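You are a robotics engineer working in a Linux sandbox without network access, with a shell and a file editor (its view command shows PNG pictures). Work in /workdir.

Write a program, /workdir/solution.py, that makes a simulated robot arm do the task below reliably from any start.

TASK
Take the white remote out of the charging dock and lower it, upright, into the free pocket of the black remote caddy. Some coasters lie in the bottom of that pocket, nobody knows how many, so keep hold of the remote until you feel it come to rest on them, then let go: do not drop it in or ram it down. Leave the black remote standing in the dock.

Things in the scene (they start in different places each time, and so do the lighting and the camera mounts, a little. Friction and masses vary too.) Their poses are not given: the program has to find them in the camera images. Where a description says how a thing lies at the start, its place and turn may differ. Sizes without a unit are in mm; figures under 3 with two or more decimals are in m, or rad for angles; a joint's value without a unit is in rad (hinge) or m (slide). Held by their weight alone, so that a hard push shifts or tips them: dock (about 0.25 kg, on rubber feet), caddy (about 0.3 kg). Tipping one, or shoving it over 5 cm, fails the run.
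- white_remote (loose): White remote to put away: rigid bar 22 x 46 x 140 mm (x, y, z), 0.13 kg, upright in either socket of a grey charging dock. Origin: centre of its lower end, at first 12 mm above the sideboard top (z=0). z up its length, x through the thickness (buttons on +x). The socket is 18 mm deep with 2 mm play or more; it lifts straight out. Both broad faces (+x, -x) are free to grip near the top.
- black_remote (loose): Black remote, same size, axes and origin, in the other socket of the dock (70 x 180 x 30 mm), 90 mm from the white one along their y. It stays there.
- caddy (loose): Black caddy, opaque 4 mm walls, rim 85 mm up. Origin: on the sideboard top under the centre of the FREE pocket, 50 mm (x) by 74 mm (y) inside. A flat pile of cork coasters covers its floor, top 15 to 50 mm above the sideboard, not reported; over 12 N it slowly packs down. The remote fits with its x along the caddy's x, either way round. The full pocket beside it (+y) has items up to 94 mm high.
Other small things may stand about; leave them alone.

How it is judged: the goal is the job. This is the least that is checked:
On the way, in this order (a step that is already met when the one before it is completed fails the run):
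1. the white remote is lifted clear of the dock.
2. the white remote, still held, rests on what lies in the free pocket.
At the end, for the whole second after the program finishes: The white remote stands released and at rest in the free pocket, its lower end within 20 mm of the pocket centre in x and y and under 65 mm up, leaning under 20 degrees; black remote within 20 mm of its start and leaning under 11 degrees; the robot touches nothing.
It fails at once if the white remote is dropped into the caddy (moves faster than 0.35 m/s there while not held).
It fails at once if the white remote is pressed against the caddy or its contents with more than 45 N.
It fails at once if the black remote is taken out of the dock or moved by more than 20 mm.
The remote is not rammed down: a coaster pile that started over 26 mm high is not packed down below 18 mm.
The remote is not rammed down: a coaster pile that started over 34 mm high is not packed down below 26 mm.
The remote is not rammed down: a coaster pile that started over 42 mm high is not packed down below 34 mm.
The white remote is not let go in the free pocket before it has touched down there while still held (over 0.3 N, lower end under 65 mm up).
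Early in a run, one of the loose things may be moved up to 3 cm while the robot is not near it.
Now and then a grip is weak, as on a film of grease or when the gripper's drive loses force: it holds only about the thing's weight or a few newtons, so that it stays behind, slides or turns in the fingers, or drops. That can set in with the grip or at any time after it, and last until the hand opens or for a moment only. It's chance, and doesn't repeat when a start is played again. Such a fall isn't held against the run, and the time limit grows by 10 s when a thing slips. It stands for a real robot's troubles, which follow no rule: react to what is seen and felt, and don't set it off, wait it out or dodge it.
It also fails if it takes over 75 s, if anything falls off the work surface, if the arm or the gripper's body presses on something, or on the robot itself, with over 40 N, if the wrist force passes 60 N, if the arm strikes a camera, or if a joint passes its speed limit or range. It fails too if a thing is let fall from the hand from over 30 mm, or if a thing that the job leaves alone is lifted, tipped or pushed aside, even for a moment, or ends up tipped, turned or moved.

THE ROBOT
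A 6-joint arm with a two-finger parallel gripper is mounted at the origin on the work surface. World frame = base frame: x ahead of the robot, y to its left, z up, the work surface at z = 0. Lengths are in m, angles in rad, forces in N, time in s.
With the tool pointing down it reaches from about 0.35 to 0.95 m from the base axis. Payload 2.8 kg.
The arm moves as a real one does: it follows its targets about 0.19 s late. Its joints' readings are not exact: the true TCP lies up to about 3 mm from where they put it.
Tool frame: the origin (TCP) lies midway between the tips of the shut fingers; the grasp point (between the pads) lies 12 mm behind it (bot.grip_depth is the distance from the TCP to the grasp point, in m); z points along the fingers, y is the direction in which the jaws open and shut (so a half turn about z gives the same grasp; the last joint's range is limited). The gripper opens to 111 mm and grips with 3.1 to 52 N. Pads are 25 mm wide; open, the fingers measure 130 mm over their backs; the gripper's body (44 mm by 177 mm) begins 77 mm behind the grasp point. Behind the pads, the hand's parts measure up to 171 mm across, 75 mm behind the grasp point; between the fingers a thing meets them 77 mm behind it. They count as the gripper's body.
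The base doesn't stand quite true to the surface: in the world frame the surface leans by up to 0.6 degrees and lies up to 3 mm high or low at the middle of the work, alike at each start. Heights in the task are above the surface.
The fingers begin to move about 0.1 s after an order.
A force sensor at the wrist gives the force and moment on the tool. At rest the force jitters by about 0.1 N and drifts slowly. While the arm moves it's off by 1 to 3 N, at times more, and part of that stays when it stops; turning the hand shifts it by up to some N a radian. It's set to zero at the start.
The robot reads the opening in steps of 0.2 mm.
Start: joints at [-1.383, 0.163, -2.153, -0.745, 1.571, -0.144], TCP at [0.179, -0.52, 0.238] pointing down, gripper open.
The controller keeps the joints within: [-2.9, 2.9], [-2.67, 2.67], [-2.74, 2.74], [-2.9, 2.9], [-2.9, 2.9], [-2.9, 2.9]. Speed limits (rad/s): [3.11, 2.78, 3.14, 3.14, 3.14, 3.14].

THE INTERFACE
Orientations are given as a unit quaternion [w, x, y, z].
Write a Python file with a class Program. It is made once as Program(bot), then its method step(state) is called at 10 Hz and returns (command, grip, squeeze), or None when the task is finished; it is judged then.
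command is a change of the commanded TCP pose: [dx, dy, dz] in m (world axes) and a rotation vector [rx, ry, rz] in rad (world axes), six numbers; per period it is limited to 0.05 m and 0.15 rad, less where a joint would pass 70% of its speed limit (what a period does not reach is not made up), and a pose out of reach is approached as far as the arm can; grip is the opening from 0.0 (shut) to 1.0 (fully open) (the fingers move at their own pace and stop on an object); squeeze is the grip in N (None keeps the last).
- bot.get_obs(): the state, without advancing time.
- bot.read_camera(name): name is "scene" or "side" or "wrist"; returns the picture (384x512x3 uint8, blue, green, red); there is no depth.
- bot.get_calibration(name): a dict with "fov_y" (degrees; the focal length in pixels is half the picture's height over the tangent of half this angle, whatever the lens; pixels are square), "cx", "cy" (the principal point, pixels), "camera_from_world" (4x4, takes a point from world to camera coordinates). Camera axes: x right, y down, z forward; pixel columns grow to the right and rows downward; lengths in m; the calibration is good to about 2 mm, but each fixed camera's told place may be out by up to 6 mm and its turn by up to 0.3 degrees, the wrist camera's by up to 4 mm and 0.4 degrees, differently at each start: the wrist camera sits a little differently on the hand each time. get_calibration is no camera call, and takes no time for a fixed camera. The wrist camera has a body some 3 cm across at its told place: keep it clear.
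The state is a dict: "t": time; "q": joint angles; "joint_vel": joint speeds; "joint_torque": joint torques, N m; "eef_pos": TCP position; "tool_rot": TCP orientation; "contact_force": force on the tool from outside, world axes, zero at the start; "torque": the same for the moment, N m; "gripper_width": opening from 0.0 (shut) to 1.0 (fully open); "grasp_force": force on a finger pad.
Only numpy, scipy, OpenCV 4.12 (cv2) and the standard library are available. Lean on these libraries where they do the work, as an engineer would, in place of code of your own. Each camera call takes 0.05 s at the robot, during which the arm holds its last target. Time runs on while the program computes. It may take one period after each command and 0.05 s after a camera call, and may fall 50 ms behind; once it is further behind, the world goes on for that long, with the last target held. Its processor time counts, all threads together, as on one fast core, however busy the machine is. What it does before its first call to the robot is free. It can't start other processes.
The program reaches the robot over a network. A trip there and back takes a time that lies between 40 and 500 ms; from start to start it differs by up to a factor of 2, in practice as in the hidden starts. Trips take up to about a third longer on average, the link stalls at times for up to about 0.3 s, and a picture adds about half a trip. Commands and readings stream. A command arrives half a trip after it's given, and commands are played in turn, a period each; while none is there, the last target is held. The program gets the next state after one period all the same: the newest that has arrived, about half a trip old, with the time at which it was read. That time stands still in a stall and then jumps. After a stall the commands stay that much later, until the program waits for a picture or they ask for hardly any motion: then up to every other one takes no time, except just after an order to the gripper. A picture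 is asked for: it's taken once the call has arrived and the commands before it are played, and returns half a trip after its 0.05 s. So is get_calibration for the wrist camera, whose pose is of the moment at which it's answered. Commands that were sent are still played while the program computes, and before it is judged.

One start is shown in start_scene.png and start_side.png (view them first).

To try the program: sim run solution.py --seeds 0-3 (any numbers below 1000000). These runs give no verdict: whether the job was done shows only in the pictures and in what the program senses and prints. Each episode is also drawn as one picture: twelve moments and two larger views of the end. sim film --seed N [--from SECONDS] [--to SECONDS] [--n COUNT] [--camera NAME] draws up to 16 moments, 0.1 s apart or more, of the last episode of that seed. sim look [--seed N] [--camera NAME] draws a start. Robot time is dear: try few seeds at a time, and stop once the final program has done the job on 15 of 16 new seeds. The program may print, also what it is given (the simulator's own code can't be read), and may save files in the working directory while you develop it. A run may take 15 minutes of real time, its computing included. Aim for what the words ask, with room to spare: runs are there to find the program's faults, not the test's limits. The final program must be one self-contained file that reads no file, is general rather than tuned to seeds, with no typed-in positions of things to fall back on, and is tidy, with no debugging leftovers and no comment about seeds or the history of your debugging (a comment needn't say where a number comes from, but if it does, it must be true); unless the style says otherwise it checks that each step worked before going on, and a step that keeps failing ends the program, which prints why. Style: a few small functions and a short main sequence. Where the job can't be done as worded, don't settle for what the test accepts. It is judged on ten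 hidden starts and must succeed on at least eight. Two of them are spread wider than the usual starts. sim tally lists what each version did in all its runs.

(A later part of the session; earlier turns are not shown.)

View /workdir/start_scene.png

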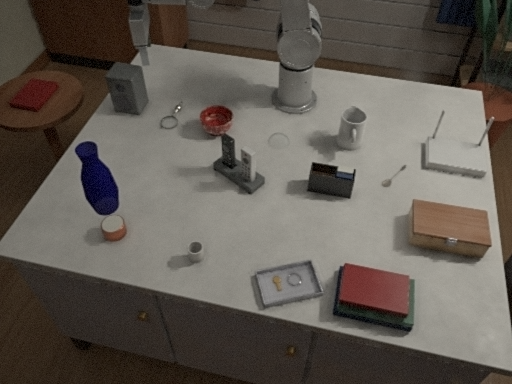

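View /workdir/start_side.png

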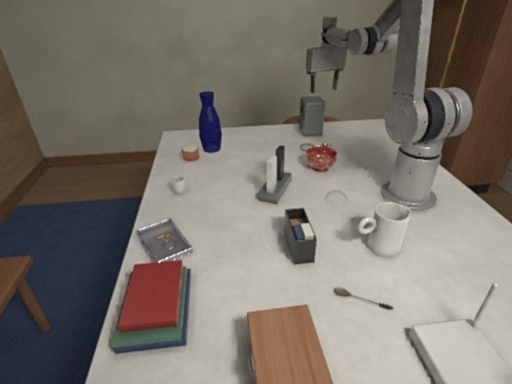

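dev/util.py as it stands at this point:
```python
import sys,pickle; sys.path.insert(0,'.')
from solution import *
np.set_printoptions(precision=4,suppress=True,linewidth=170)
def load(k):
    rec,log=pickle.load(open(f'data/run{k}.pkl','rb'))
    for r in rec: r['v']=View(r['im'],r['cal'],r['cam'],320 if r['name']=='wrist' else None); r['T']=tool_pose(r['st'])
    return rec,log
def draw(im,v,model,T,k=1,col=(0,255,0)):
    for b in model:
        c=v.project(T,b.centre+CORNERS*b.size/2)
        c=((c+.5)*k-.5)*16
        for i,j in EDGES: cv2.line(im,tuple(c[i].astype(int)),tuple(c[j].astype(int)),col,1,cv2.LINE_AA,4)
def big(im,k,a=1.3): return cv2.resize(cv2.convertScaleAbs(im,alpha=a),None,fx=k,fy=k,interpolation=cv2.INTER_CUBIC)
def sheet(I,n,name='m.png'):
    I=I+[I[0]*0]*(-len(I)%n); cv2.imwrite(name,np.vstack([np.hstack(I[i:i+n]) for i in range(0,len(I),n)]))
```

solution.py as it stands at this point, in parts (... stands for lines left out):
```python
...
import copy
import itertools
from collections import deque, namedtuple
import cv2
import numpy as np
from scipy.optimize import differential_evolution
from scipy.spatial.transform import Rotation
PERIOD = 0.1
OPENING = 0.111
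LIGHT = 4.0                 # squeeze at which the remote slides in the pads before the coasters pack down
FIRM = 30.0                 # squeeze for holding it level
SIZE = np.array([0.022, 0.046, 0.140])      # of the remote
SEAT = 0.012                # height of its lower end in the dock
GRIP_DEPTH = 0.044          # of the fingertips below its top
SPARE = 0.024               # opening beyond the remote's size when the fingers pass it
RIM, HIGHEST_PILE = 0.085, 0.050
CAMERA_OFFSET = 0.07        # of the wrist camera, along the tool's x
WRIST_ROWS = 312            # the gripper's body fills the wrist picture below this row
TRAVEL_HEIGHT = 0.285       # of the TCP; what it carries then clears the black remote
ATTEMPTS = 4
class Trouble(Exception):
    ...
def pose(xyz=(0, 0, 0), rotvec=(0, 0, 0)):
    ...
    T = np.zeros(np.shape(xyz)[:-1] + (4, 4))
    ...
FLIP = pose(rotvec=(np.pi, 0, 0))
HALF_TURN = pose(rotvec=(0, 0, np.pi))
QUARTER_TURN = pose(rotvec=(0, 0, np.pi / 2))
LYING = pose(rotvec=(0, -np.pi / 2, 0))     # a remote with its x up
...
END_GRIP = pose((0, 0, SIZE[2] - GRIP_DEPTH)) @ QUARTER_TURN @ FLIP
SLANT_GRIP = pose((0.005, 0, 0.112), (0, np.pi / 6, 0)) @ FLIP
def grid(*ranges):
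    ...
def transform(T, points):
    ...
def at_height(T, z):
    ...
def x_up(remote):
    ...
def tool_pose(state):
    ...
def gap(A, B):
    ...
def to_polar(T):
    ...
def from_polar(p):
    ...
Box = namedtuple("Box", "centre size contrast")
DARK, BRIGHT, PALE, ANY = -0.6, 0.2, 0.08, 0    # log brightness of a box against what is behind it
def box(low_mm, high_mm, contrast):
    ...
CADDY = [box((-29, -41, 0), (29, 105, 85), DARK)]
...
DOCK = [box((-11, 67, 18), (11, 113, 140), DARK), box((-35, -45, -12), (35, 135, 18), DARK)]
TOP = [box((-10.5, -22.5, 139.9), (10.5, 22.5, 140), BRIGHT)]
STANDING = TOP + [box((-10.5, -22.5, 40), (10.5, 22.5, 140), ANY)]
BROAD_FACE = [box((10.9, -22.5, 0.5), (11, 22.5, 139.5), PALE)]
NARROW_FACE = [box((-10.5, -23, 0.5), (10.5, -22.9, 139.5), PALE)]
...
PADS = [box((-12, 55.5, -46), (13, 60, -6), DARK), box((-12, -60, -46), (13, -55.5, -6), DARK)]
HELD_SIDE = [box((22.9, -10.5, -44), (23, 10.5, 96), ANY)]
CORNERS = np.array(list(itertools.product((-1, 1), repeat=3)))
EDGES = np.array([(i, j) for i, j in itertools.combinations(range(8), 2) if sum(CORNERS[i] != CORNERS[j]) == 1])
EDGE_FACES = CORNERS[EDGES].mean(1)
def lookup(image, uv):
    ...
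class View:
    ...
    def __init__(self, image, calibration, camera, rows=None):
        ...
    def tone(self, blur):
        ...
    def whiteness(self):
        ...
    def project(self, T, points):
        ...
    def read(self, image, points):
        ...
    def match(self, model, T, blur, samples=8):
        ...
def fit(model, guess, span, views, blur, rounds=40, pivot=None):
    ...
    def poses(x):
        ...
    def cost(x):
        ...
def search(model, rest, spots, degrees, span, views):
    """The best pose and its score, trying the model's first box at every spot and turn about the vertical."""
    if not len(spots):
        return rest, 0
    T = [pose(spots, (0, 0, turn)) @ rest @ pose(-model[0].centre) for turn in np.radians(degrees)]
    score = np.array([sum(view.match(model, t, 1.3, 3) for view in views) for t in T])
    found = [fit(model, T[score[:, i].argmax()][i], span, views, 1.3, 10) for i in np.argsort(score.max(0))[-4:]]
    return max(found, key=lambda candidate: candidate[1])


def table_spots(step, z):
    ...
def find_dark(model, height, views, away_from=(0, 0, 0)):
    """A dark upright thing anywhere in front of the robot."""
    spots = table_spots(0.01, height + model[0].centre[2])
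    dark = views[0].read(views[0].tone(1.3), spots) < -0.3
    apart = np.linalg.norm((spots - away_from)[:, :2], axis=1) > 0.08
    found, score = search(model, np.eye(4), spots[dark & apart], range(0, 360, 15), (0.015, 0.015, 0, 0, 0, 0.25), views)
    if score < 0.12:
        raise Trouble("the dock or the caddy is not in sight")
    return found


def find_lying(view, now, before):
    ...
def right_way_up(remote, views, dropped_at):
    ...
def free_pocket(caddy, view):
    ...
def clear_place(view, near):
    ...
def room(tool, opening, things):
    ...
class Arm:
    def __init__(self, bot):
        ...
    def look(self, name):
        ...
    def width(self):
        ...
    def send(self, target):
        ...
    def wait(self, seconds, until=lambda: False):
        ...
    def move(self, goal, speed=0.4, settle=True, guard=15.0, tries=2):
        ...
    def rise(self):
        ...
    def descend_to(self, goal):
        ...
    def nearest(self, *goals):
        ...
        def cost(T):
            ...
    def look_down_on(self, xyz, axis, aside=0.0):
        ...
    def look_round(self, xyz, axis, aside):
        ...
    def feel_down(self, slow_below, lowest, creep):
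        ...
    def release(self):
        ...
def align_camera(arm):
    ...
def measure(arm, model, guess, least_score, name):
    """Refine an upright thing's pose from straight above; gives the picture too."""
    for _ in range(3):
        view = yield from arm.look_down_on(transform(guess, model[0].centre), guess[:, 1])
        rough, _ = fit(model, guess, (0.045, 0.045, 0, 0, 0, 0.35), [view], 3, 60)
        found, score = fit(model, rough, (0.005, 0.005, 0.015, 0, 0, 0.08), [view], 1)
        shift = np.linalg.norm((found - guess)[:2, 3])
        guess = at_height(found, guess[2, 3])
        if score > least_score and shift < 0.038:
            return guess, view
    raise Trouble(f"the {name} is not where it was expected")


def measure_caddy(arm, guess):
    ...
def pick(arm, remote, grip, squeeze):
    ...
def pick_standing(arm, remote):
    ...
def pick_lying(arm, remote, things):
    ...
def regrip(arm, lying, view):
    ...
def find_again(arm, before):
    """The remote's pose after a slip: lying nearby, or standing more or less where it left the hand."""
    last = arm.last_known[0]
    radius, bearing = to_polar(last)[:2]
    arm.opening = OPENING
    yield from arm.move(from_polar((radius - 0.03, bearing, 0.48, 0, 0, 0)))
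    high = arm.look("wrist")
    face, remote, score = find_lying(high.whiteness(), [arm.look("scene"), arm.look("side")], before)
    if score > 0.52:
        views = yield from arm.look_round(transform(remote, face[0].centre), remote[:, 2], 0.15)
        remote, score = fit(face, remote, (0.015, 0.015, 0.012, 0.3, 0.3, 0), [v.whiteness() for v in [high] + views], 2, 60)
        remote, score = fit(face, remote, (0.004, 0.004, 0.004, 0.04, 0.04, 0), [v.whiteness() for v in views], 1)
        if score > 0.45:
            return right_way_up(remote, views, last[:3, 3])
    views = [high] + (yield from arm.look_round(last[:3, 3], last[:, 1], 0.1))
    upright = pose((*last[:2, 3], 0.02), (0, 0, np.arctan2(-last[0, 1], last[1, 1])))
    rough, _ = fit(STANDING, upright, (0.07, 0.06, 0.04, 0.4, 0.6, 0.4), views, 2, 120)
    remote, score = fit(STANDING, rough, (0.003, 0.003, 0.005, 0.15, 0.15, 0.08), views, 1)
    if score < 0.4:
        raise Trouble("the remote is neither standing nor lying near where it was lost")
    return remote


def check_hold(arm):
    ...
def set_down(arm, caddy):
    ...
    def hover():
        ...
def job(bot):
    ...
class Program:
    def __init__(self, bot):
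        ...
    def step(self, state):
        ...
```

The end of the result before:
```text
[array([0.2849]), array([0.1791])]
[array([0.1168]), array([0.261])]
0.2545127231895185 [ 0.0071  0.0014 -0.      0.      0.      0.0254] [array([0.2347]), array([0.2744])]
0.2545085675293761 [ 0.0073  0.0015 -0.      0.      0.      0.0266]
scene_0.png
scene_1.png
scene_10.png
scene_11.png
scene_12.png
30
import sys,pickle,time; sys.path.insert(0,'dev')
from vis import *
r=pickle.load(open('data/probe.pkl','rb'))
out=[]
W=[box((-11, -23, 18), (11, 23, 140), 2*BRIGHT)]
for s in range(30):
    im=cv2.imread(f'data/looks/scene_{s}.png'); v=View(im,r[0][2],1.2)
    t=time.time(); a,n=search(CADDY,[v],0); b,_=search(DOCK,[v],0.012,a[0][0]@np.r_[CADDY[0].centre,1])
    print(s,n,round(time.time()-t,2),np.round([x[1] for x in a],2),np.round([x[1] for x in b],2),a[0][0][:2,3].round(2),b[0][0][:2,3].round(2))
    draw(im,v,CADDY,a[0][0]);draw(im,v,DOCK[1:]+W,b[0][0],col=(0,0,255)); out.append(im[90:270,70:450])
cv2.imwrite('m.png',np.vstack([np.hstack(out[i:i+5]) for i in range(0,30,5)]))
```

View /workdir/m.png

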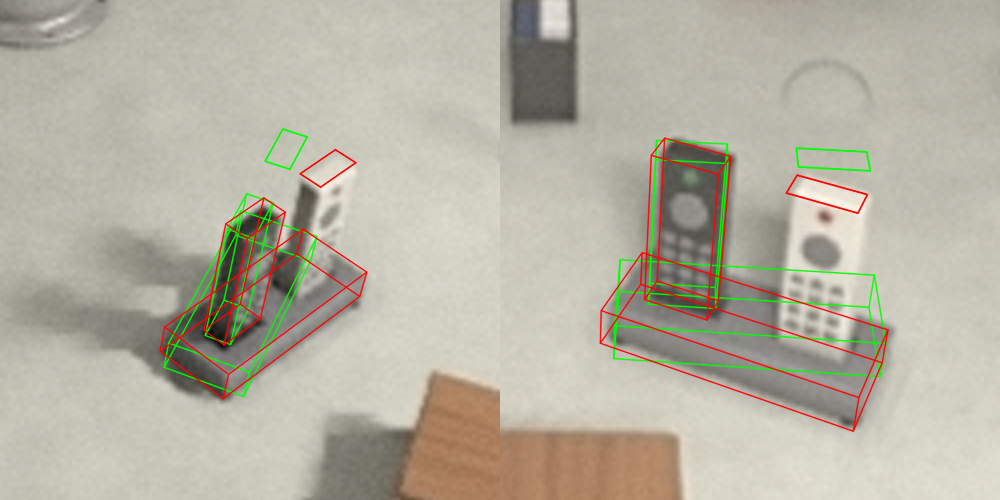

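```bash
cd /workdir && cat > dev/t12.py <<'E'
from util import *
import time,solution as S
WH=box((-11,-23,18),(11,23,140),ANY)
D2=[DOCK[0],box((-35,-45,-8),(35,135,18),DARK)]
variants={'old':DOCK,'feet':D2,'white':DOCK+[WH],'feet+white':D2+[WH]}
res={k:[] for k in variants}
seen=set()
for k in range(32):
    try: rec,log=load(k)
    except Exception as e: continue
    names=[r['name'] for r in rec]
    if names[:4]!=['wrist','scene','side','wrist']: print(k,names[:5]); continue
    B=[rec[1]['v'],rec[2]['v']]
    c=find_dark(CADDY,0,B); s=find_dark(DOCK,SEAT,B,away_from=transform(c,CADDY[0].centre))
    key=tuple((c[:2,3]*200).round()); 
    if key in seen: continue
    seen.add(key)
    r,sc=fit(TOP,s,(0.05,0.05,0,0,0,0.8),[rec[3]['v']],3,60); r=at_height(r,SEAT)
    line=f'{k} {sc:.2f} err {np.linalg.norm(gap(r,s)[:2])*1e3:.0f} {gap(r,s)[5]:.2f} |'
    for n,M in variants.items():
        t,st=fit(M,r,(0.012,0.012,0,0,0,0.12),B,1.3,20)
        cen=M[0].centre
        w=max(fit(M,t@pose(cen,(0,0,a))@pose(-cen),(0.012,0.012,0,0,0,0.15),B,1.3,10)[1] for a in np.arange(0.4,5.9,0.3))
        line+=f' {n} {st:.3f} {st-w:+.3f} e{np.linalg.norm(gap(r,t)[:2])*1e3:.0f}'; res[n].append(st-w)
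    print(line)
for n in res: print(n,np.min(res[n]),np.mean(res[n]))
E
python dev/t12.py
```

```text
0 0.70 err 6 0.02 | old 0.337 +0.079 e6 feet 0.331 +0.074 e7 white 0.384 +0.101 e6 feet+white 0.381 +0.098 e6
1 0.73 err 7 0.02 | old 0.356 +0.095 e7 feet 0.348 +0.095 e6 white 0.377 +0.060 e8 feet+white 0.368 +0.058 e7
2 0.72 err 4 -0.03 | old 0.345 +0.062 e4 feet 0.335 +0.063 e6 white 0.370 +0.072 e5 feet+white 0.366 +0.071 e5
3 0.69 err 7 -0.01 | old 0.262 +0.054 e7 feet 0.253 +0.054 e8 white 0.355 +0.054 e5 feet+white 0.345 +0.047 e5
4 0.72 err 12 0.01 | old 0.339 +0.048 e12 feet 0.339 +0.049 e12 white 0.369 +0.034 e11 feet+white 0.369 +0.033 e12
5 0.73 err 9 0.05 | old 0.272 +0.051 e10 feet 0.264 +0.046 e11 white 0.278 +0.050 e7 feet+white 0.269 +0.041 e7
6 0.72 err 7 0.01 | old 0.306 +0.086 e7 feet 0.294 +0.080 e8 white 0.381 +0.082 e10 feet+white 0.377 +0.084 e10
7 0.71 err 3 -0.00 | old 0.345 +0.079 e3 feet 0.345 +0.078 e3 white 0.401 +0.100 e3 feet+white 0.401 +0.100 e3
8 0.71 err 2 -0.02 | old 0.381 +0.098 e1 feet 0.375 +0.091 e1 white 0.361 +0.072 e2 feet+white 0.359 +0.071 e2
9 0.69 err 12 -0.02 | old 0.214 +0.068 e12 feet 0.198 +0.053 e12 white 0.329 +0.100 e9 feet+white 0.317 +0.089 e9
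10 0.71 err 5 -0.00 | old 0.359 +0.062 e5 feet 0.352 +0.055 e6 white 0.376 +0.077 e17 feet+white 0.375 +0.066 e17
11 0.68 err 7 -0.02 | old 0.335 +0.064 e7 feet 0.332 +0.064 e9 white 0.369 +0.087 e10 feet+white 0.369 +0.088 e11
12 0.68 err 9 0.01 | old 0.344 +0.093 e9 feet 0.345 +0.092 e10 white 0.388 +0.064 e10 feet+white 0.385 +0.055 e10
13 0.70 err 12 0.02 | old 0.218 +0.052 e12 feet 0.205 +0.039 e14 white 0.312 +0.081 e9 feet+white 0.303 +0.072 e10
14 0.71 err 6 0.00 | old 0.400 +0.090 e6 feet 0.400 +0.093 e6 white 0.381 +0.061 e11 feet+white 0.383 +0.062 e11
15 0.71 err 8 0.00 | old 0.393 +0.092 e8 feet 0.398 +0.094 e9 white 0.458 +0.117 e6 feet+white 0.460 +0.116 e7
16 0.72 err 7 0.03 | old 0.341 +0.049 e7 feet 0.322 +0.045 e6 white 0.342 +0.040 e7 feet+white 0.333 +0.035 e7
17 0.68 err 2 -0.00 | old 0.313 +0.065 e2 feet 0.320 +0.073 e2 white 0.418 +0.119 e3 feet+white 0.422 +0.120 e3
18 0.72 err 3 0.04 | old 0.303 +0.070 e3 feet 0.288 +0.067 e4 white 0.345 +0.061 e2 feet+white 0.334 +0.053 e1
19 0.73 err 8 0.02 | old 0.315 +0.078 e7 feet 0.316 +0.076 e9 white 0.381 +0.058 e5 feet+white 0.380 +0.053 e5
20 0.73 err 5 0.03 | old 0.389 +0.066 e5 feet 0.385 +0.062 e6 white 0.413 +0.092 e16 feet+white 0.414 +0.091 e17
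23 0.73 err 2 0.00 | old 0.353 +0.066 e2 feet 0.353 +0.067 e3 white 0.369 +0.043 e16 feet+white 0.372 +0.047 e16
24 0.71 err 4 0.01 | old 0.351 +0.070 e4 feet 0.347 +0.069 e4 white 0.411 +0.053 e8 feet+white 0.406 +0.050 e8
25 0.75 err 6 -0.00 | old 0.301 +0.039 e7 feet 0.291 +0.032 e7 white 0.322 +0.036 e6 feet+white 0.315 +0.030 e7
26 0.69 err 10 0.01 | old 0.403 +0.077 e10 feet 0.395 +0.072 e10 white 0.415 +0.087 e7 feet+white 0.409 +0.080 e8
27 0.71 err 1 0.05 | old 0.347 +0.094 e1 feet 0.346 +0.094 e2 white 0.375 +0.118 e2 feet+white 0.376 +0.118 e2
28 0.72 err 6 -0.00 | old 0.343 +0.102 e5 feet 0.335 +0.096 e6 white 0.324 +0.069 e4 feet+white 0.318 +0.064 e4
29 0.66 err 2 0.03 | old 0.293 +0.091 e2 feet 0.280 +0.080 e3 white 0.379 +0.116 e5 feet+white 0.375 +0.114 e5
30 0.67 err 6 0.00 | old 0.337 +0.065 e6 feet 0.334 +0.067 e6 white 0.373 +0.017 e7 feet+white 0.370 +0.015 e8
31 0.59 err 35 0.40 | old 0.255 +0.023 e7 feet 0.247 +0.023 e8 white 0.310 +0.027 e5 feet+white 0.302 +0.026 e5
old 0.022958326205025692 0.07096937547358645
feet 0.02283205723913767 0.06811520658277362
white 0.01730790151657441 0.07159675194693024
feet+white 0.014975525282916458 0.06824778579750136
```

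```bash
cd /workdir && cat > dev/t13.py <<'E'
from util import *
import time,copy,solution as S
def mk(mode):
    def search(model, rest, spots, degrees, span, views):
        T = [pose(spots, (0, 0, turn)) @ rest @ pose(-model[0].centre) for turn in np.radians(degrees)]
        score = np.array([sum(view.match(model, t, 1.3, 3) for view in views) for t in T])
        if mode=='old': st=[(score[:, i].argmax(),i) for i in np.argsort(score.max(0))[-4:]]
        if mode=='flat': st=zip(*np.unravel_index(np.argsort(score,axis=None)[-12:],score.shape))
        if mode=='turn': st=[(k,score[k].argmax()) for k in np.argsort(score.max(1))[-12:]]
        found = [fit(model, T[k][i], span, views, 1.3, 10) for k,i in st]
        return max(found, key=lambda candidate: candidate[1])
    return search
rng=np.random.default_rng(0); seen=set(); bad={m:[0,0,0,0] for m in ('old','flat','turn')}; n=0
for k in range(32):
    rec,log=load(k); B=[rec[1]['v'],rec[2]['v']]
    S.search=mk('turn')
    c=find_dark(CADDY,0,B); s=find_dark(DOCK,SEAT,B,away_from=transform(c,CADDY[0].centre))
    key=tuple((c[:2,3]*200).round())
    if key in seen: continue
    seen.add(key)
    r,sc=fit(TOP,s,(0.05,0.05,0,0,0,0.8),[rec[3]['v']],3,60); r=at_height(r,SEAT)
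    for j in range(4):
        P=[copy.copy(v) for v in B]; n+=1
        if j:
            for v in P: v.camera=v.camera@pose(rng.uniform(-1,1,3)*0.004)
        for m in bad:
            S.search=mk(m); t=time.process_time()
            c2=find_dark(CADDY,0,P); s2=find_dark(DOCK,SEAT,P,away_from=transform(c2,CADDY[0].centre))
            bad[m][2]+=time.process_time()-t
            g=gap(r,s2); cc=np.linalg.norm(transform(c,CADDY[0].centre)-transform(c2,CADDY[0].centre))
            if np.linalg.norm(g[:2])>0.025 or abs(g[5])>0.2: bad[m][0]+=1; print(k,j,m,'dock',g)
            if cc>0.015 or abs(np.sin(gap(c,c2)[5]))>0.2: bad[m][1]+=1; print(k,j,m,'caddy',cc,gap(c,c2))
print(n,bad)
E
python dev/t13.py
```

```text
31 0 old dock [-0.0077 -0.0337 -0.      0.      0.      0.4024]
31 1 old dock [-0.009  -0.0309  0.      0.      0.      0.3936]
31 1 flat dock [-0.009  -0.0309  0.      0.      0.      0.3936]
31 1 turn dock [-0.009  -0.0309  0.      0.      0.      0.3936]
31 2 old dock [-0.0092 -0.0333 -0.      0.      0.      0.386 ]
31 2 flat dock [-0.0095 -0.0346 -0.      0.      0.      0.3941]
31 2 turn dock [-0.0095 -0.0344 -0.      0.      0.      0.3907]
120 {'old': [3, 0, 54.90981013599988, 0], 'flat': [2, 0, 94.07420218199992, 0], 'turn': [2, 0, 93.97966016100025, 0]}
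```

```bash
cd /workdir && cp solution.py dev/before_final.py && python - <<'E'
s=open('solution.py').read()
def rep(a,b):
    global s
    assert s.count(a)==1,a
    s=s.replace(a,b)
rep("""    found = [fit(model, T[score[:, i].argmax()][i], span, views, 1.3, 10) for i in np.argsort(score.max(0))[-4:]]
""","""    found = [fit(model, T[k][score[k].argmax()], span, views, 1.3, 10) for k in np.argsort(score.max(1))[-10:]]
""")
rep("""    found, score = search(model, np.eye(4), spots[dark & apart], range(0, 360, 15), (0.015, 0.015, 0, 0, 0, 0.25), views)
""","""    span = (0.015, 0.015, 0, 0, 0, 0.25)
    found, score = search(model, np.eye(4), spots[dark & apart], range(0, 360, 15), span, views)
""")
rep("(0.045, 0.045, 0, 0, 0, 0.35), [view], 3, 60)","(0.05, 0.05, 0, 0, 0, 0.7), [view], 3, 80)")
rep("""        remote, score = fit(face, remote, (0.015, 0.015, 0.012, 0.3, 0.3, 0), [v.whiteness() for v in [high] + views], 2, 60)
        remote, score = fit(face, remote, (0.004, 0.004, 0.004, 0.04, 0.04, 0), [v.whiteness() for v in views], 1)
""","""        white = [view.whiteness() for view in [high] + views]
        rough, _ = fit(face, remote, (0.015, 0.015, 0.012, 0.3, 0.3, 0), white, 2, 60)
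        remote, score = fit(face, rough, (0.004, 0.004, 0.004, 0.04, 0.04, 0), white[1:], 1)
""")
open('solution.py','w').write(s)
E
awk 'length>120{print FILENAME": "FNR}' solution.py
cat > dev/t14.py <<'E'
from util import *
import importlib.util,time
sp=importlib.util.spec_from_file_location('old','dev/before_final.py'); old=importlib.util.module_from_spec(sp); sp.loader.exec_module(old)
rng=np.random.default_rng(1)
# lying search: old against new
for k in range(32):
    rec,log=load(k); names=[r['name'] for r in rec]
    for i in range(3,len(rec)-2):
        if names[i:i+3]==['wrist','scene','side']:
            a=(rec[i]['v'].whiteness(),[rec[i+1]['v'],rec[i+2]['v']],[rec[1]['v'],rec[2]['v']])
            t=time.process_time(); f,T,s=find_lying(*a); t=time.process_time()-t; f0,T0,s0=old.find_lying(*a)
            print('lying',k,round(s0,2),round(s,2),round(np.linalg.norm(transform(T,f[0].centre)-transform(T0,f0[0].centre))*1e3),round(t,2))
# wider refinement from spoilt guesses
n=0;bad=0
for k in range(32):
    rec,log=load(k); B=[rec[1]['v'],rec[2]['v']]
    c=find_dark(CADDY,0,B); s=find_dark(DOCK,SEAT,B,away_from=transform(c,CADDY[0].centre))
    jobs=[('top',TOP,s,rec[3]['v'])]
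    if rec[4]['holding']: jobs.append(('caddy',CADDY,c,rec[4]['v']))
    if k in (2,3,4,5,6,7,8,17,18,19,26,27,28,30,31): jobs.append(('end',TOP,at_height(free_pocket(fit(CADDY,c,(0.045,0.045,0,0,0,0.35),[rec[4]['v']],3,60)[0],rec[4]['v']),0.03),rec[-1]['v']))
    for name,M,g,v in jobs:
        r,sr=fit(M,g,(0.045,0.045,0,0,0,0.5),[v],3,60)
        for j in range(6):
            cen=M[0].centre
            g2=r@pose(cen+rng.uniform(-1,1,3)*(.03,.03,0),(0,0,rng.uniform(-.4,.4)))@pose(-cen)
            r2,s2=fit(M,g2,(0.05,0.05,0,0,0,0.7),[v],3,80); n+=1
            if np.linalg.norm(gap(r,r2)[:2])>0.003 or abs(gap(r,r2)[5])>0.05: bad+=1; print(k,name,round(sr,2),round(s2,2),gap(r,r2))
print(n,bad)
E
python dev/t14.py
```

```text
lying 6 0.46 0.43 15 0.67
lying 7 0.45 0.45 1 0.65
lying 8 0.65 0.65 0 0.85
lying 9 0.73 0.73 0 0.87
lying 10 0.43 0.41 3 1.0
lying 11 0.69 0.69 0 0.71
lying 12 0.72 0.72 0 0.94
lying 16 0.42 0.39 24 0.8
lying 17 0.7 0.7 0 1.25
lying 17 0.7 0.7 0 1.23
lying 17 0.7 0.7 0 1.24
lying 18 0.66 0.66 1 1.03
lying 18 0.66 0.66 1 1.08
lying 18 0.67 0.67 0 1.0
lying 19 0.69 0.69 0 1.24
lying 19 0.68 0.68 0 1.2
lying 19 0.68 0.68 0 1.22
lying 20 0.73 0.73 0 1.41
lying 21 0.73 0.73 1 1.19
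lying 22 0.74 0.74 1 1.41
lying 23 0.45 0.45 12 1.2
lying 23 0.49 0.46 13 1.12
lying 23 0.49 0.46 15 1.11
lying 24 0.6 0.6 1 0.94
lying 24 0.52 0.52 2 0.9
lying 24 0.5 0.5 0 0.95
lying 25 0.69 0.69 2 0.99
lying 29 0.7 0.7 0 1.26
1 caddy 0.0 0.0 [-0.0053  0.0122  0.      0.      0.     -0.0593]
1 caddy 0.0 0.0 [-0.0239 -0.0136  0.      0.      0.      0.6295]
1 caddy 0.0 0.0 [0.0042 0.0238 0.     0.     0.     0.0904]
1 caddy 0.0 0.0 [-0.0031  0.0354  0.      0.      0.      0.0527]
1 caddy 0.0 0.0 [0.0217 0.0171 0.     0.     0.     0.064 ]
1 caddy 0.0 0.0 [0.0149 0.0383 0.     0.     0.     0.2581]
2 caddy 0.0 0.0 [ 0.0004 -0.0105  0.      0.      0.      0.2131]
2 caddy 0.0 0.0 [0.0147 0.0164 0.     0.     0.     0.0837]
2 caddy 0.0 0.0 [0.0121 0.0212 0.     0.     0.     0.3825]
2 caddy 0.0 0.0 [-0.0359 -0.006   0.      0.      0.      0.5285]
2 caddy 0.0 0.0 [-0.0049 -0.0146  0.      0.      0.      0.3214]
2 caddy 0.0 0.0 [0.039  0.008  0.     0.     0.     0.0273]
2 end 0.53 0.83 [-0.006  -0.0532  0.      0.      0.     -0.0038]
2 end 0.53 0.83 [-0.006  -0.0533  0.      0.      0.     -0.0091]
2 end 0.53 0.77 [-0.0056 -0.0488  0.      0.      0.     -0.0413]
2 end 0.53 0.83 [-0.006  -0.0531  0.      0.      0.     -0.0025]
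3 caddy 0.0 0.0 [-0.0119  0.004   0.      0.      0.      0.2786]
3 caddy 0.0 0.0 [-0.0168 -0.0126  0.      0.      0.      0.0991]
3 caddy 0.0 0.0 [ 0.0081 -0.0161  0.      0.      0.      0.4052]
3 caddy 0.0 0.0 [0.0126 0.0061 0.     0.     0.     0.1512]
3 caddy 0.0 0.0 [ 0.0337 -0.0188  0.      0.      0.      0.6914]
3 caddy 0.0 0.0 [0.0041 0.0067 0.     0.     0.     0.4104]
4 caddy 0.0 0.0 [-0.0459  0.0143  0.      0.      0.      0.6917]
4 caddy 0.0 0.0 [-0.0182  0.0127  0.      0.      0.      0.2305]
4 caddy 0.0 0.0 [ 0.0288 -0.0015  0.      0.      0.     -0.0133]
4 caddy 0.0 0.0 [-0.0104 -0.0049  0.      0.      0.      0.0116]
4 caddy 0.0 0.0 [-0.0169  0.0303  0.      0.      0.      0.4142]
4 caddy 0.0 0.0 [ 0.0184 -0.0016  0.      0.      0.      0.6534]
4 end 0.49 0.8 [ 0.0231 -0.0504  0.      0.      0.      0.0183]
4 end 0.49 0.8 [ 0.0232 -0.0503  0.      0.      0.      0.0223]
4 end 0.49 0.8 [ 0.0233 -0.0504  0.      0.      0.      0.0208]
4 end 0.49 0.79 [ 0.0227 -0.0488  0.      0.      0.      0.0213]
4 end 0.49 0.8 [ 0.0231 -0.0503 -0.      0.      0.      0.0216]
4 end 0.49 0.46 [-0.0012  0.003   0.      0.      0.      0.001 ]
5 caddy 0.0 0.0 [ 0.0288 -0.0278  0.      0.      0.      0.5861]
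5 caddy 0.0 0.0 [-0.0287 -0.0057  0.      0.      0.      0.1159]
5 caddy 0.0 0.0 [ 0.001  -0.0089  0.      0.      0.      0.354 ]
5 caddy 0.0 0.0 [-0.0058  0.0075  0.      0.      0.      0.6513]
5 caddy 0.0 0.0 [ 0.0023 -0.022   0.      0.      0.      0.3093]
5 caddy 0.0 0.0 [-0.0237 -0.003   0.      0.      0.     -0.0493]
6 end 0.0 0.0 [0.0197 0.0178 0.     0.     0.     0.0573]
6 end 0.0 0.0 [0.0064 0.0368 0.     0.     0.     0.0891]
6 end 0.0 0.0 [-0.0145 -0.0066  0.      0.      0.     -0.0393]
6 end 0.0 0.0 [-0.0019  0.0173  0.      0.      0.      0.4877]
6 end 0.0 0.0 [0.0237 0.0105 0.     0.     0.     0.2342]
6 end 0.0 0.0 [0.0096 0.0319 0.     0.     0.     0.2574]
7 end 0.0 0.0 [ 0.0123 -0.0161  0.      0.      0.      0.0509]
7 end 0.0 0.0 [-0.0087  0.0209  0.      0.      0.      0.6914]
7 end 0.0 0.0 [0.0226 0.0031 0.     0.     0.     0.5313]
7 end 0.0 0.0 [ 0.0011 -0.0036  0.      0.      0.      0.1381]
7 end 0.0 0.0 [-0.0004 -0.0033  0.      0.      0.      0.6458]
7 end 0.0 0.0 [-0.0154  0.0345  0.      0.      0.      0.2862]
8 end 0.3 0.33 [0.0468 0.0373 0.     0.     0.     0.3489]
17 end 0.0 0.0 [-0.0384  0.0074  0.      0.      0.     -0.0477]
17 end 0.0 0.0 [-0.0357  0.0096  0.      0.      0.      0.0932]
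17 end 0.0 0.0 [ 0.0017 -0.0355  0.      0.      0.      0.4451]
17 end 0.0 0.0 [-0.0384 -0.013   0.      0.      0.      0.5279]
17 end 0.0 0.0 [0.0056 0.008  0.     0.     0.     0.6587]
17 end 0.0 0.0 [-0.0187 -0.0377  0.      0.      0.      0.1513]
18 end 0.0 0.0 [-0.0053 -0.0076  0.      0.      0.      0.6629]
18 end 0.0 0.0 [ 0.0243 -0.0155  0.      0.      0.      0.5357]
18 end 0.0 0.0 [-0.0054 -0.0329  0.      0.      0.      0.7202]
18 end 0.0 0.0 [-0.0107 -0.0242  0.      0.      0.      0.4678]
18 end 0.0 0.0 [-0.0194 -0.0203  0.      0.      0.      0.448 ]
18 end 0.0 0.0 [-0.0079 -0.0476  0.      0.      0.      0.5782]
19 end 0.41 0.46 [0.0127 0.059  0.     0.     0.     0.1718]
19 end 0.41 0.46 [0.0128 0.0589 0.     0.     0.     0.181 ]
372 67
```

```bash
cd /workdir && sim run solution.py --seeds 100-103 2>&1 | tail -40
```

```text
seed 100: ran (29.71 s, 0.82 s of it while the program computed)
  peaks (forces smoothed over 0.04 s; joint_speed as a share of its limit): {'wrist_N': 7.72, 'joint_speed': 0.45}
  printed:
    The remote stands in the pocket, on about 31 mm of coasters.
seed 101: ran (28.98 s, 0.75 s of it while the program computed)
  peaks (forces smoothed over 0.04 s; joint_speed as a share of its limit): {'wrist_N': 8.16, 'joint_speed': 0.41}
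  printed:
    The remote stands in the pocket, on about 25 mm of coasters.
seed 102: ran (30.75 s, 0.74 s of it while the program computed)
  peaks (forces smoothed over 0.04 s; joint_speed as a share of its limit): {'wrist_N': 8.5, 'joint_speed': 0.31}
  printed:
    The remote stands in the pocket, on about 19 mm of coasters.
seed 103: ran (30.2 s, 0.76 s of it while the program computed)
  peaks (forces smoothed over 0.04 s; joint_speed as a share of its limit): {'wrist_N': 9.2, 'joint_speed': 0.34}
  printed:
    The remote stands in the pocket, on about 17 mm of coasters.
seed 100 drawn, picture: /workdir/pics/film_43_100.png
seed 101 drawn, picture: /workdir/pics/film_43_101.png
seed 102 drawn, picture: /workdir/pics/film_43_102.png
seed 103 drawn, picture: /workdir/pics/film_43_103.png
4 run
```

```bash
cd /workdir && cat > dev/ends.py <<'E'
import sys,cv2,numpy as np
I=[]
for f in sys.argv[1:]:
    im=cv2.imread(f)[675:]; im=cv2.resize(cv2.convertScaleAbs(im,alpha=1.2),None,fx=.8,fy=.8,interpolation=cv2.INTER_AREA)
    cv2.putText(im,f.split('_')[-1][:-4],(10,45),0,0.9,(0,255,255),2); I.append(im)
I+=[I[0]*0]*(len(I)%2)
cv2.imwrite('m.png',np.vstack([np.hstack(I[i:i+2]) for i in range(0,len(I),2)]))
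E
python dev/ends.py pics/film_43_10[0-3].png
```

View /workdir/m.png

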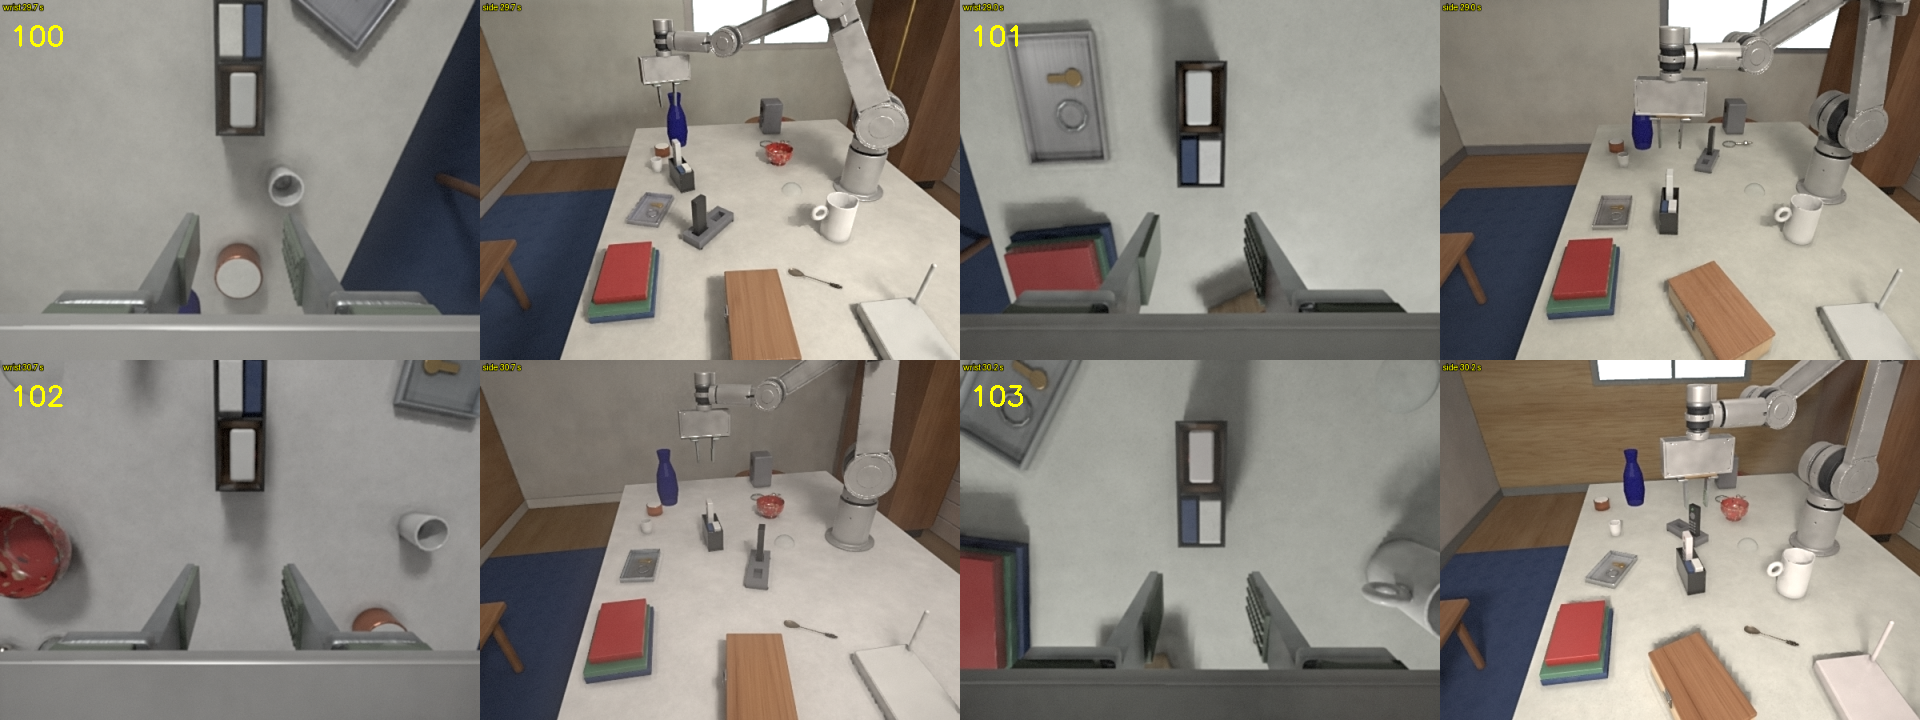

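```bash
cd /workdir && sim run solution.py --seeds 104-107 2>&1 | tail -40; python dev/ends.py $(ls -t pics/film_*_10[4-7].png | head -4 | sort)
```

View /workdir/m.png

```text
seed 104: ran (30.27 s, 0.73 s of it while the program computed)
  peaks (forces smoothed over 0.04 s; joint_speed as a share of its limit): {'wrist_N': 7.53, 'joint_speed': 0.34}
  printed:
    The remote stands in the pocket, on about 24 mm of coasters.
seed 105: ran (32.2 s, 0.74 s of it while the program computed)
  peaks (forces smoothed over 0.04 s; joint_speed as a share of its limit): {'wrist_N': 7.76, 'joint_speed': 0.27}
  printed:
    The remote stands in the pocket, on about 31 mm of coasters.
seed 106: ran (33.36 s, 0.67 s of it while the program computed)
  peaks (forces smoothed over 0.04 s; joint_speed as a share of its limit): {'wrist_N': 7.84, 'joint_speed': 0.25}
  printed:
    The remote's lower end has moved 10 mm in the hand.
    The remote stands in the pocket, on about 20 mm of coasters.
seed 107: ran (34.79 s, 1.11 s of it while the program computed)
  peaks (forces smoothed over 0.04 s; joint_speed as a share of its limit): {'wrist_N': 7.64, 'joint_speed': 0.4}
  printed:
    The remote stands in the pocket, on about 26 mm of coasters.
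seed 104 drawn, picture: /workdir/pics/film_47_104.png
seed 105 drawn, picture: /workdir/pics/film_47_105.png
seed 106 drawn, picture: /workdir/pics/film_47_106.png
seed 107 drawn, picture: /workdir/pics/film_47_107.png
4 run
```

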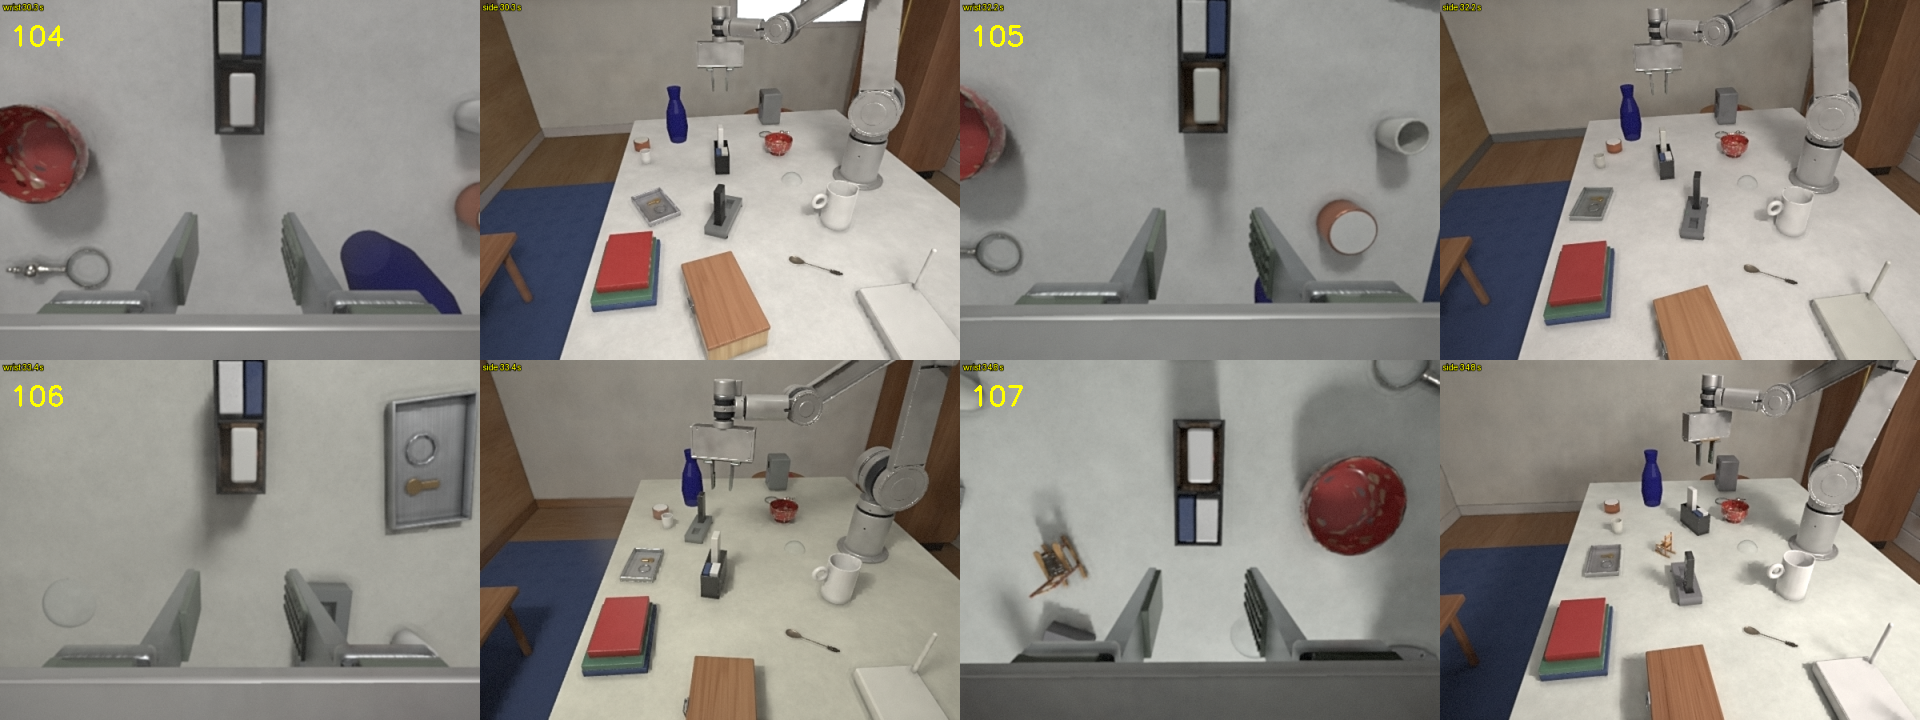

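```bash
cd /workdir && sim run solution.py --seeds 108-111 2>&1 | tail -40; python dev/ends.py $(ls -t pics/film_*_10[89].png pics/film_*_11[01].png | head -4 | sort)
```

View /workdir/m.png

```text
seed 108: ran (34.16 s, 0.72 s of it while the program computed)
  peaks (forces smoothed over 0.04 s; joint_speed as a share of its limit): {'wrist_N': 7.5, 'joint_speed': 0.41}
  printed:
    The remote stands in the pocket, on about 22 mm of coasters.
seed 109: ran (31.52 s, 0.37 s of it while the program computed)
  peaks (forces smoothed over 0.04 s; joint_speed as a share of its limit): {'wrist_N': 7.48, 'joint_speed': 0.32}
  printed:
    The remote stands in the pocket, on about 18 mm of coasters.
seed 110: ran (29.68 s, 0.93 s of it while the program computed)
  peaks (forces smoothed over 0.04 s; joint_speed as a share of its limit): {'wrist_N': 8.26, 'joint_speed': 0.28}
  printed:
    The remote stands in the pocket, on about 38 mm of coasters.
seed 111: ran (30.92 s, 0.81 s of it while the program computed)
  peaks (forces smoothed over 0.04 s; joint_speed as a share of its limit): {'wrist_N': 8.51, 'joint_speed': 0.34}
  printed:
    The remote stands in the pocket, on about 36 mm of coasters.
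seed 108 drawn, picture: /workdir/pics/film_51_108.png
seed 109 drawn, picture: /workdir/pics/film_51_109.png
seed 110 drawn, picture: /workdir/pics/film_51_110.png
seed 111 drawn, picture: /workdir/pics/film_51_111.png
4 run
```

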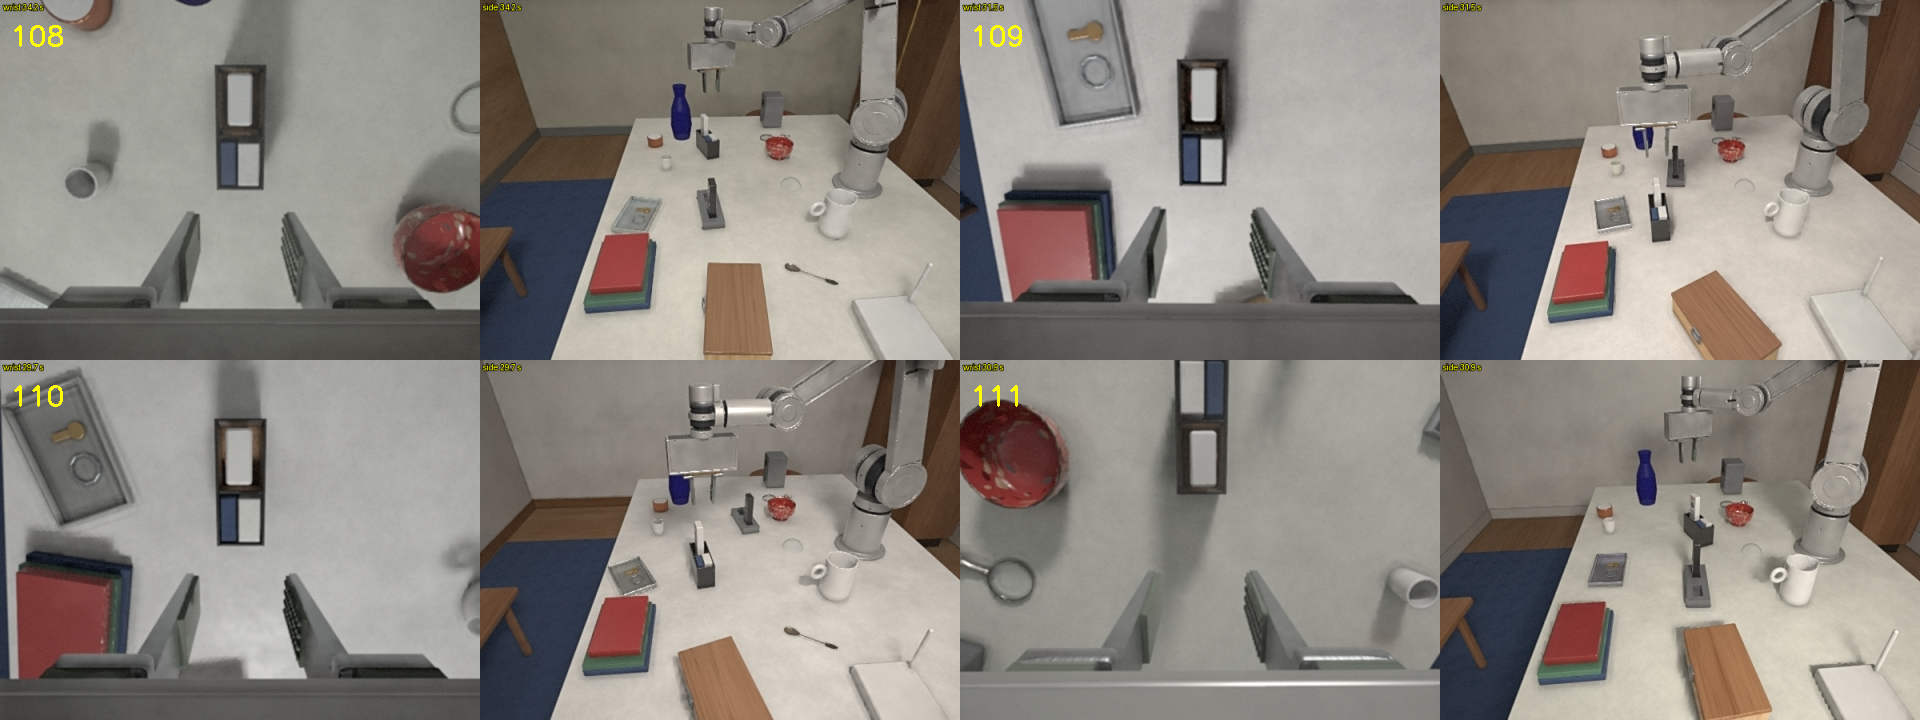

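```bash
cd /workdir && sim run solution.py --seeds 112-115 2>&1 | tail -40; python dev/ends.py $(ls -t pics/film_*_11[2-5].png | head -4 | sort); sim tally | tail -6
```

View /workdir/m.png

```text
seed 112: ran (29.01 s, 0.72 s of it while the program computed)
  peaks (forces smoothed over 0.04 s; joint_speed as a share of its limit): {'wrist_N': 8.58, 'joint_speed': 0.27}
  printed:
    The remote stands in the pocket, on about 44 mm of coasters.
seed 113: ran (29.95 s, 0.7 s of it while the program computed)
  peaks (forces smoothed over 0.04 s; joint_speed as a share of its limit): {'wrist_N': 7.87, 'joint_speed': 0.23}
  printed:
    The remote stands in the pocket, on about 43 mm of coasters.
seed 114: ran (32.47 s, 0.77 s of it while the program computed)
  peaks (forces smoothed over 0.04 s; joint_speed as a share of its limit): {'wrist_N': 7.38, 'joint_speed': 0.28}
  printed:
    The remote stands in the pocket, on about 17 mm of coasters.
seed 115: ran (27.75 s, 0.7 s of it while the program computed)
  peaks (forces smoothed over 0.04 s; joint_speed as a share of its limit): {'wrist_N': 8.63, 'joint_speed': 0.28}
  printed:
    The remote stands in the pocket, on about 43 mm of coasters.
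seed 112 drawn, picture: /workdir/pics/film_55_112.png
seed 113 drawn, picture: /workdir/pics/film_55_113.png
seed 114 drawn, picture: /workdir/pics/film_55_114.png
seed 115 drawn, picture: /workdir/pics/film_55_115.png
4 run
version 7, dev/drop.py: 4 runs, on seeds 22-25; peak wrist force 63 N, highest fall 163 mm, largest shift of a thing to be left alone 47 mm
version 8, dev/drop.py: 4 runs, on seeds 30-33; peak wrist force 16 N, highest fall 156 mm, largest shift of a thing to be left alone 5 mm
version 9, dev/run.py: 2 runs, on seeds 40-41; peak wrist force 8 N, highest fall 0 mm, largest shift of a thing to be left alone 2 mm
version 10, dev/drop.py: 2 runs, on seeds 42-43; peak wrist force 8 N, highest fall 32 mm, largest shift of a thing to be left alone 2 mm
version 11, dev/slid.py: 2 runs, on seeds 44-45; peak wrist force 8 N, highest fall 0 mm, largest shift of a thing to be left alone 1 mm
version 12, solution.py as it stands: 16 runs, on seeds 100-115; peak wrist force 9 N, highest fall 0 mm, largest shift of a thing to be left alone 2 mm
```

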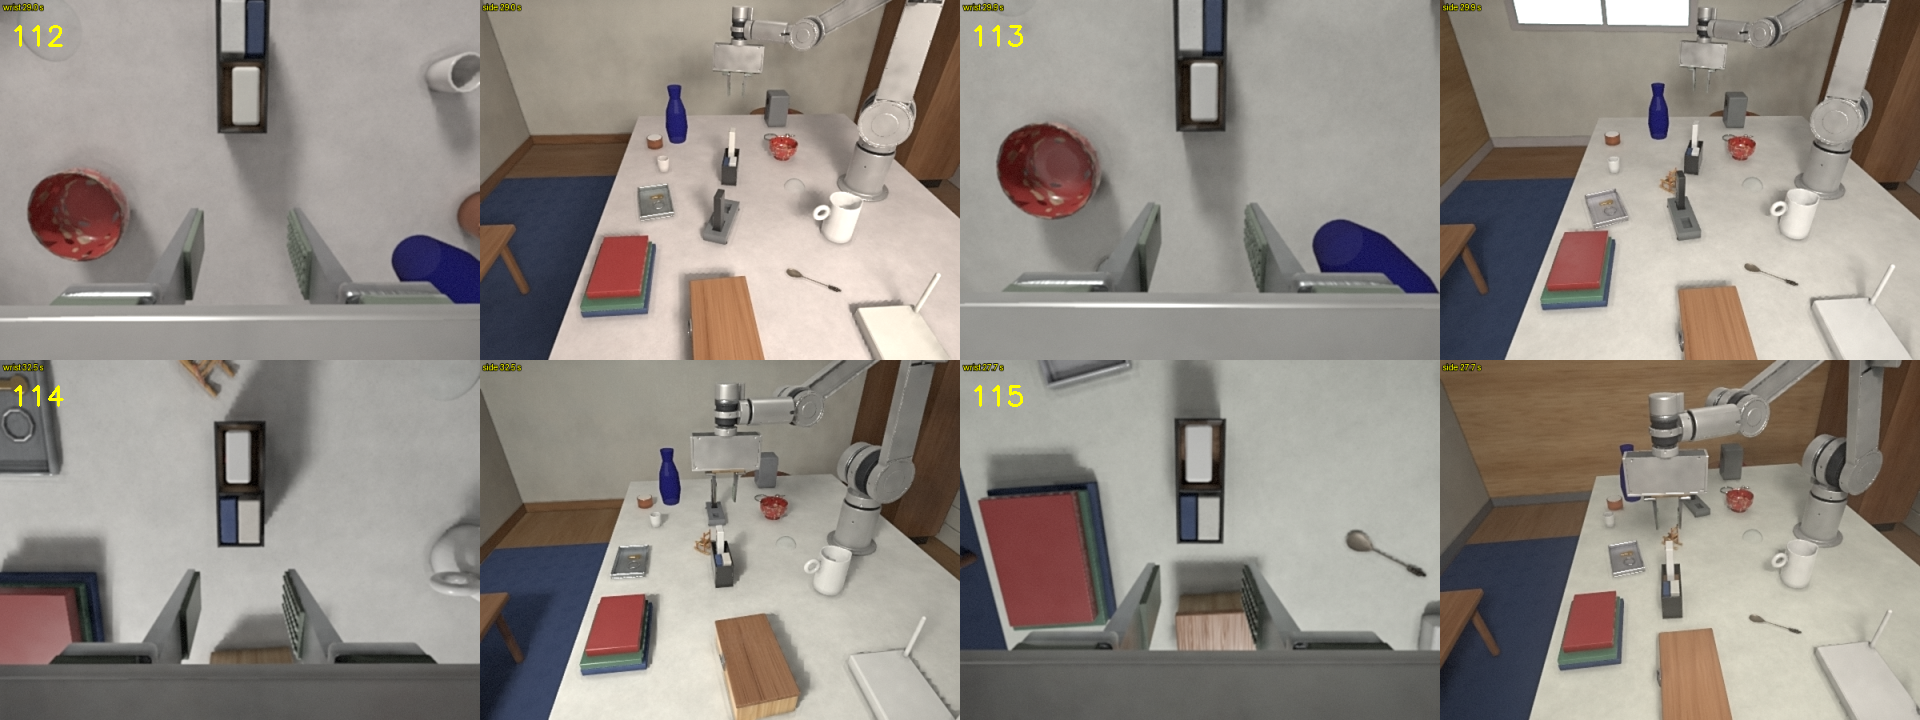

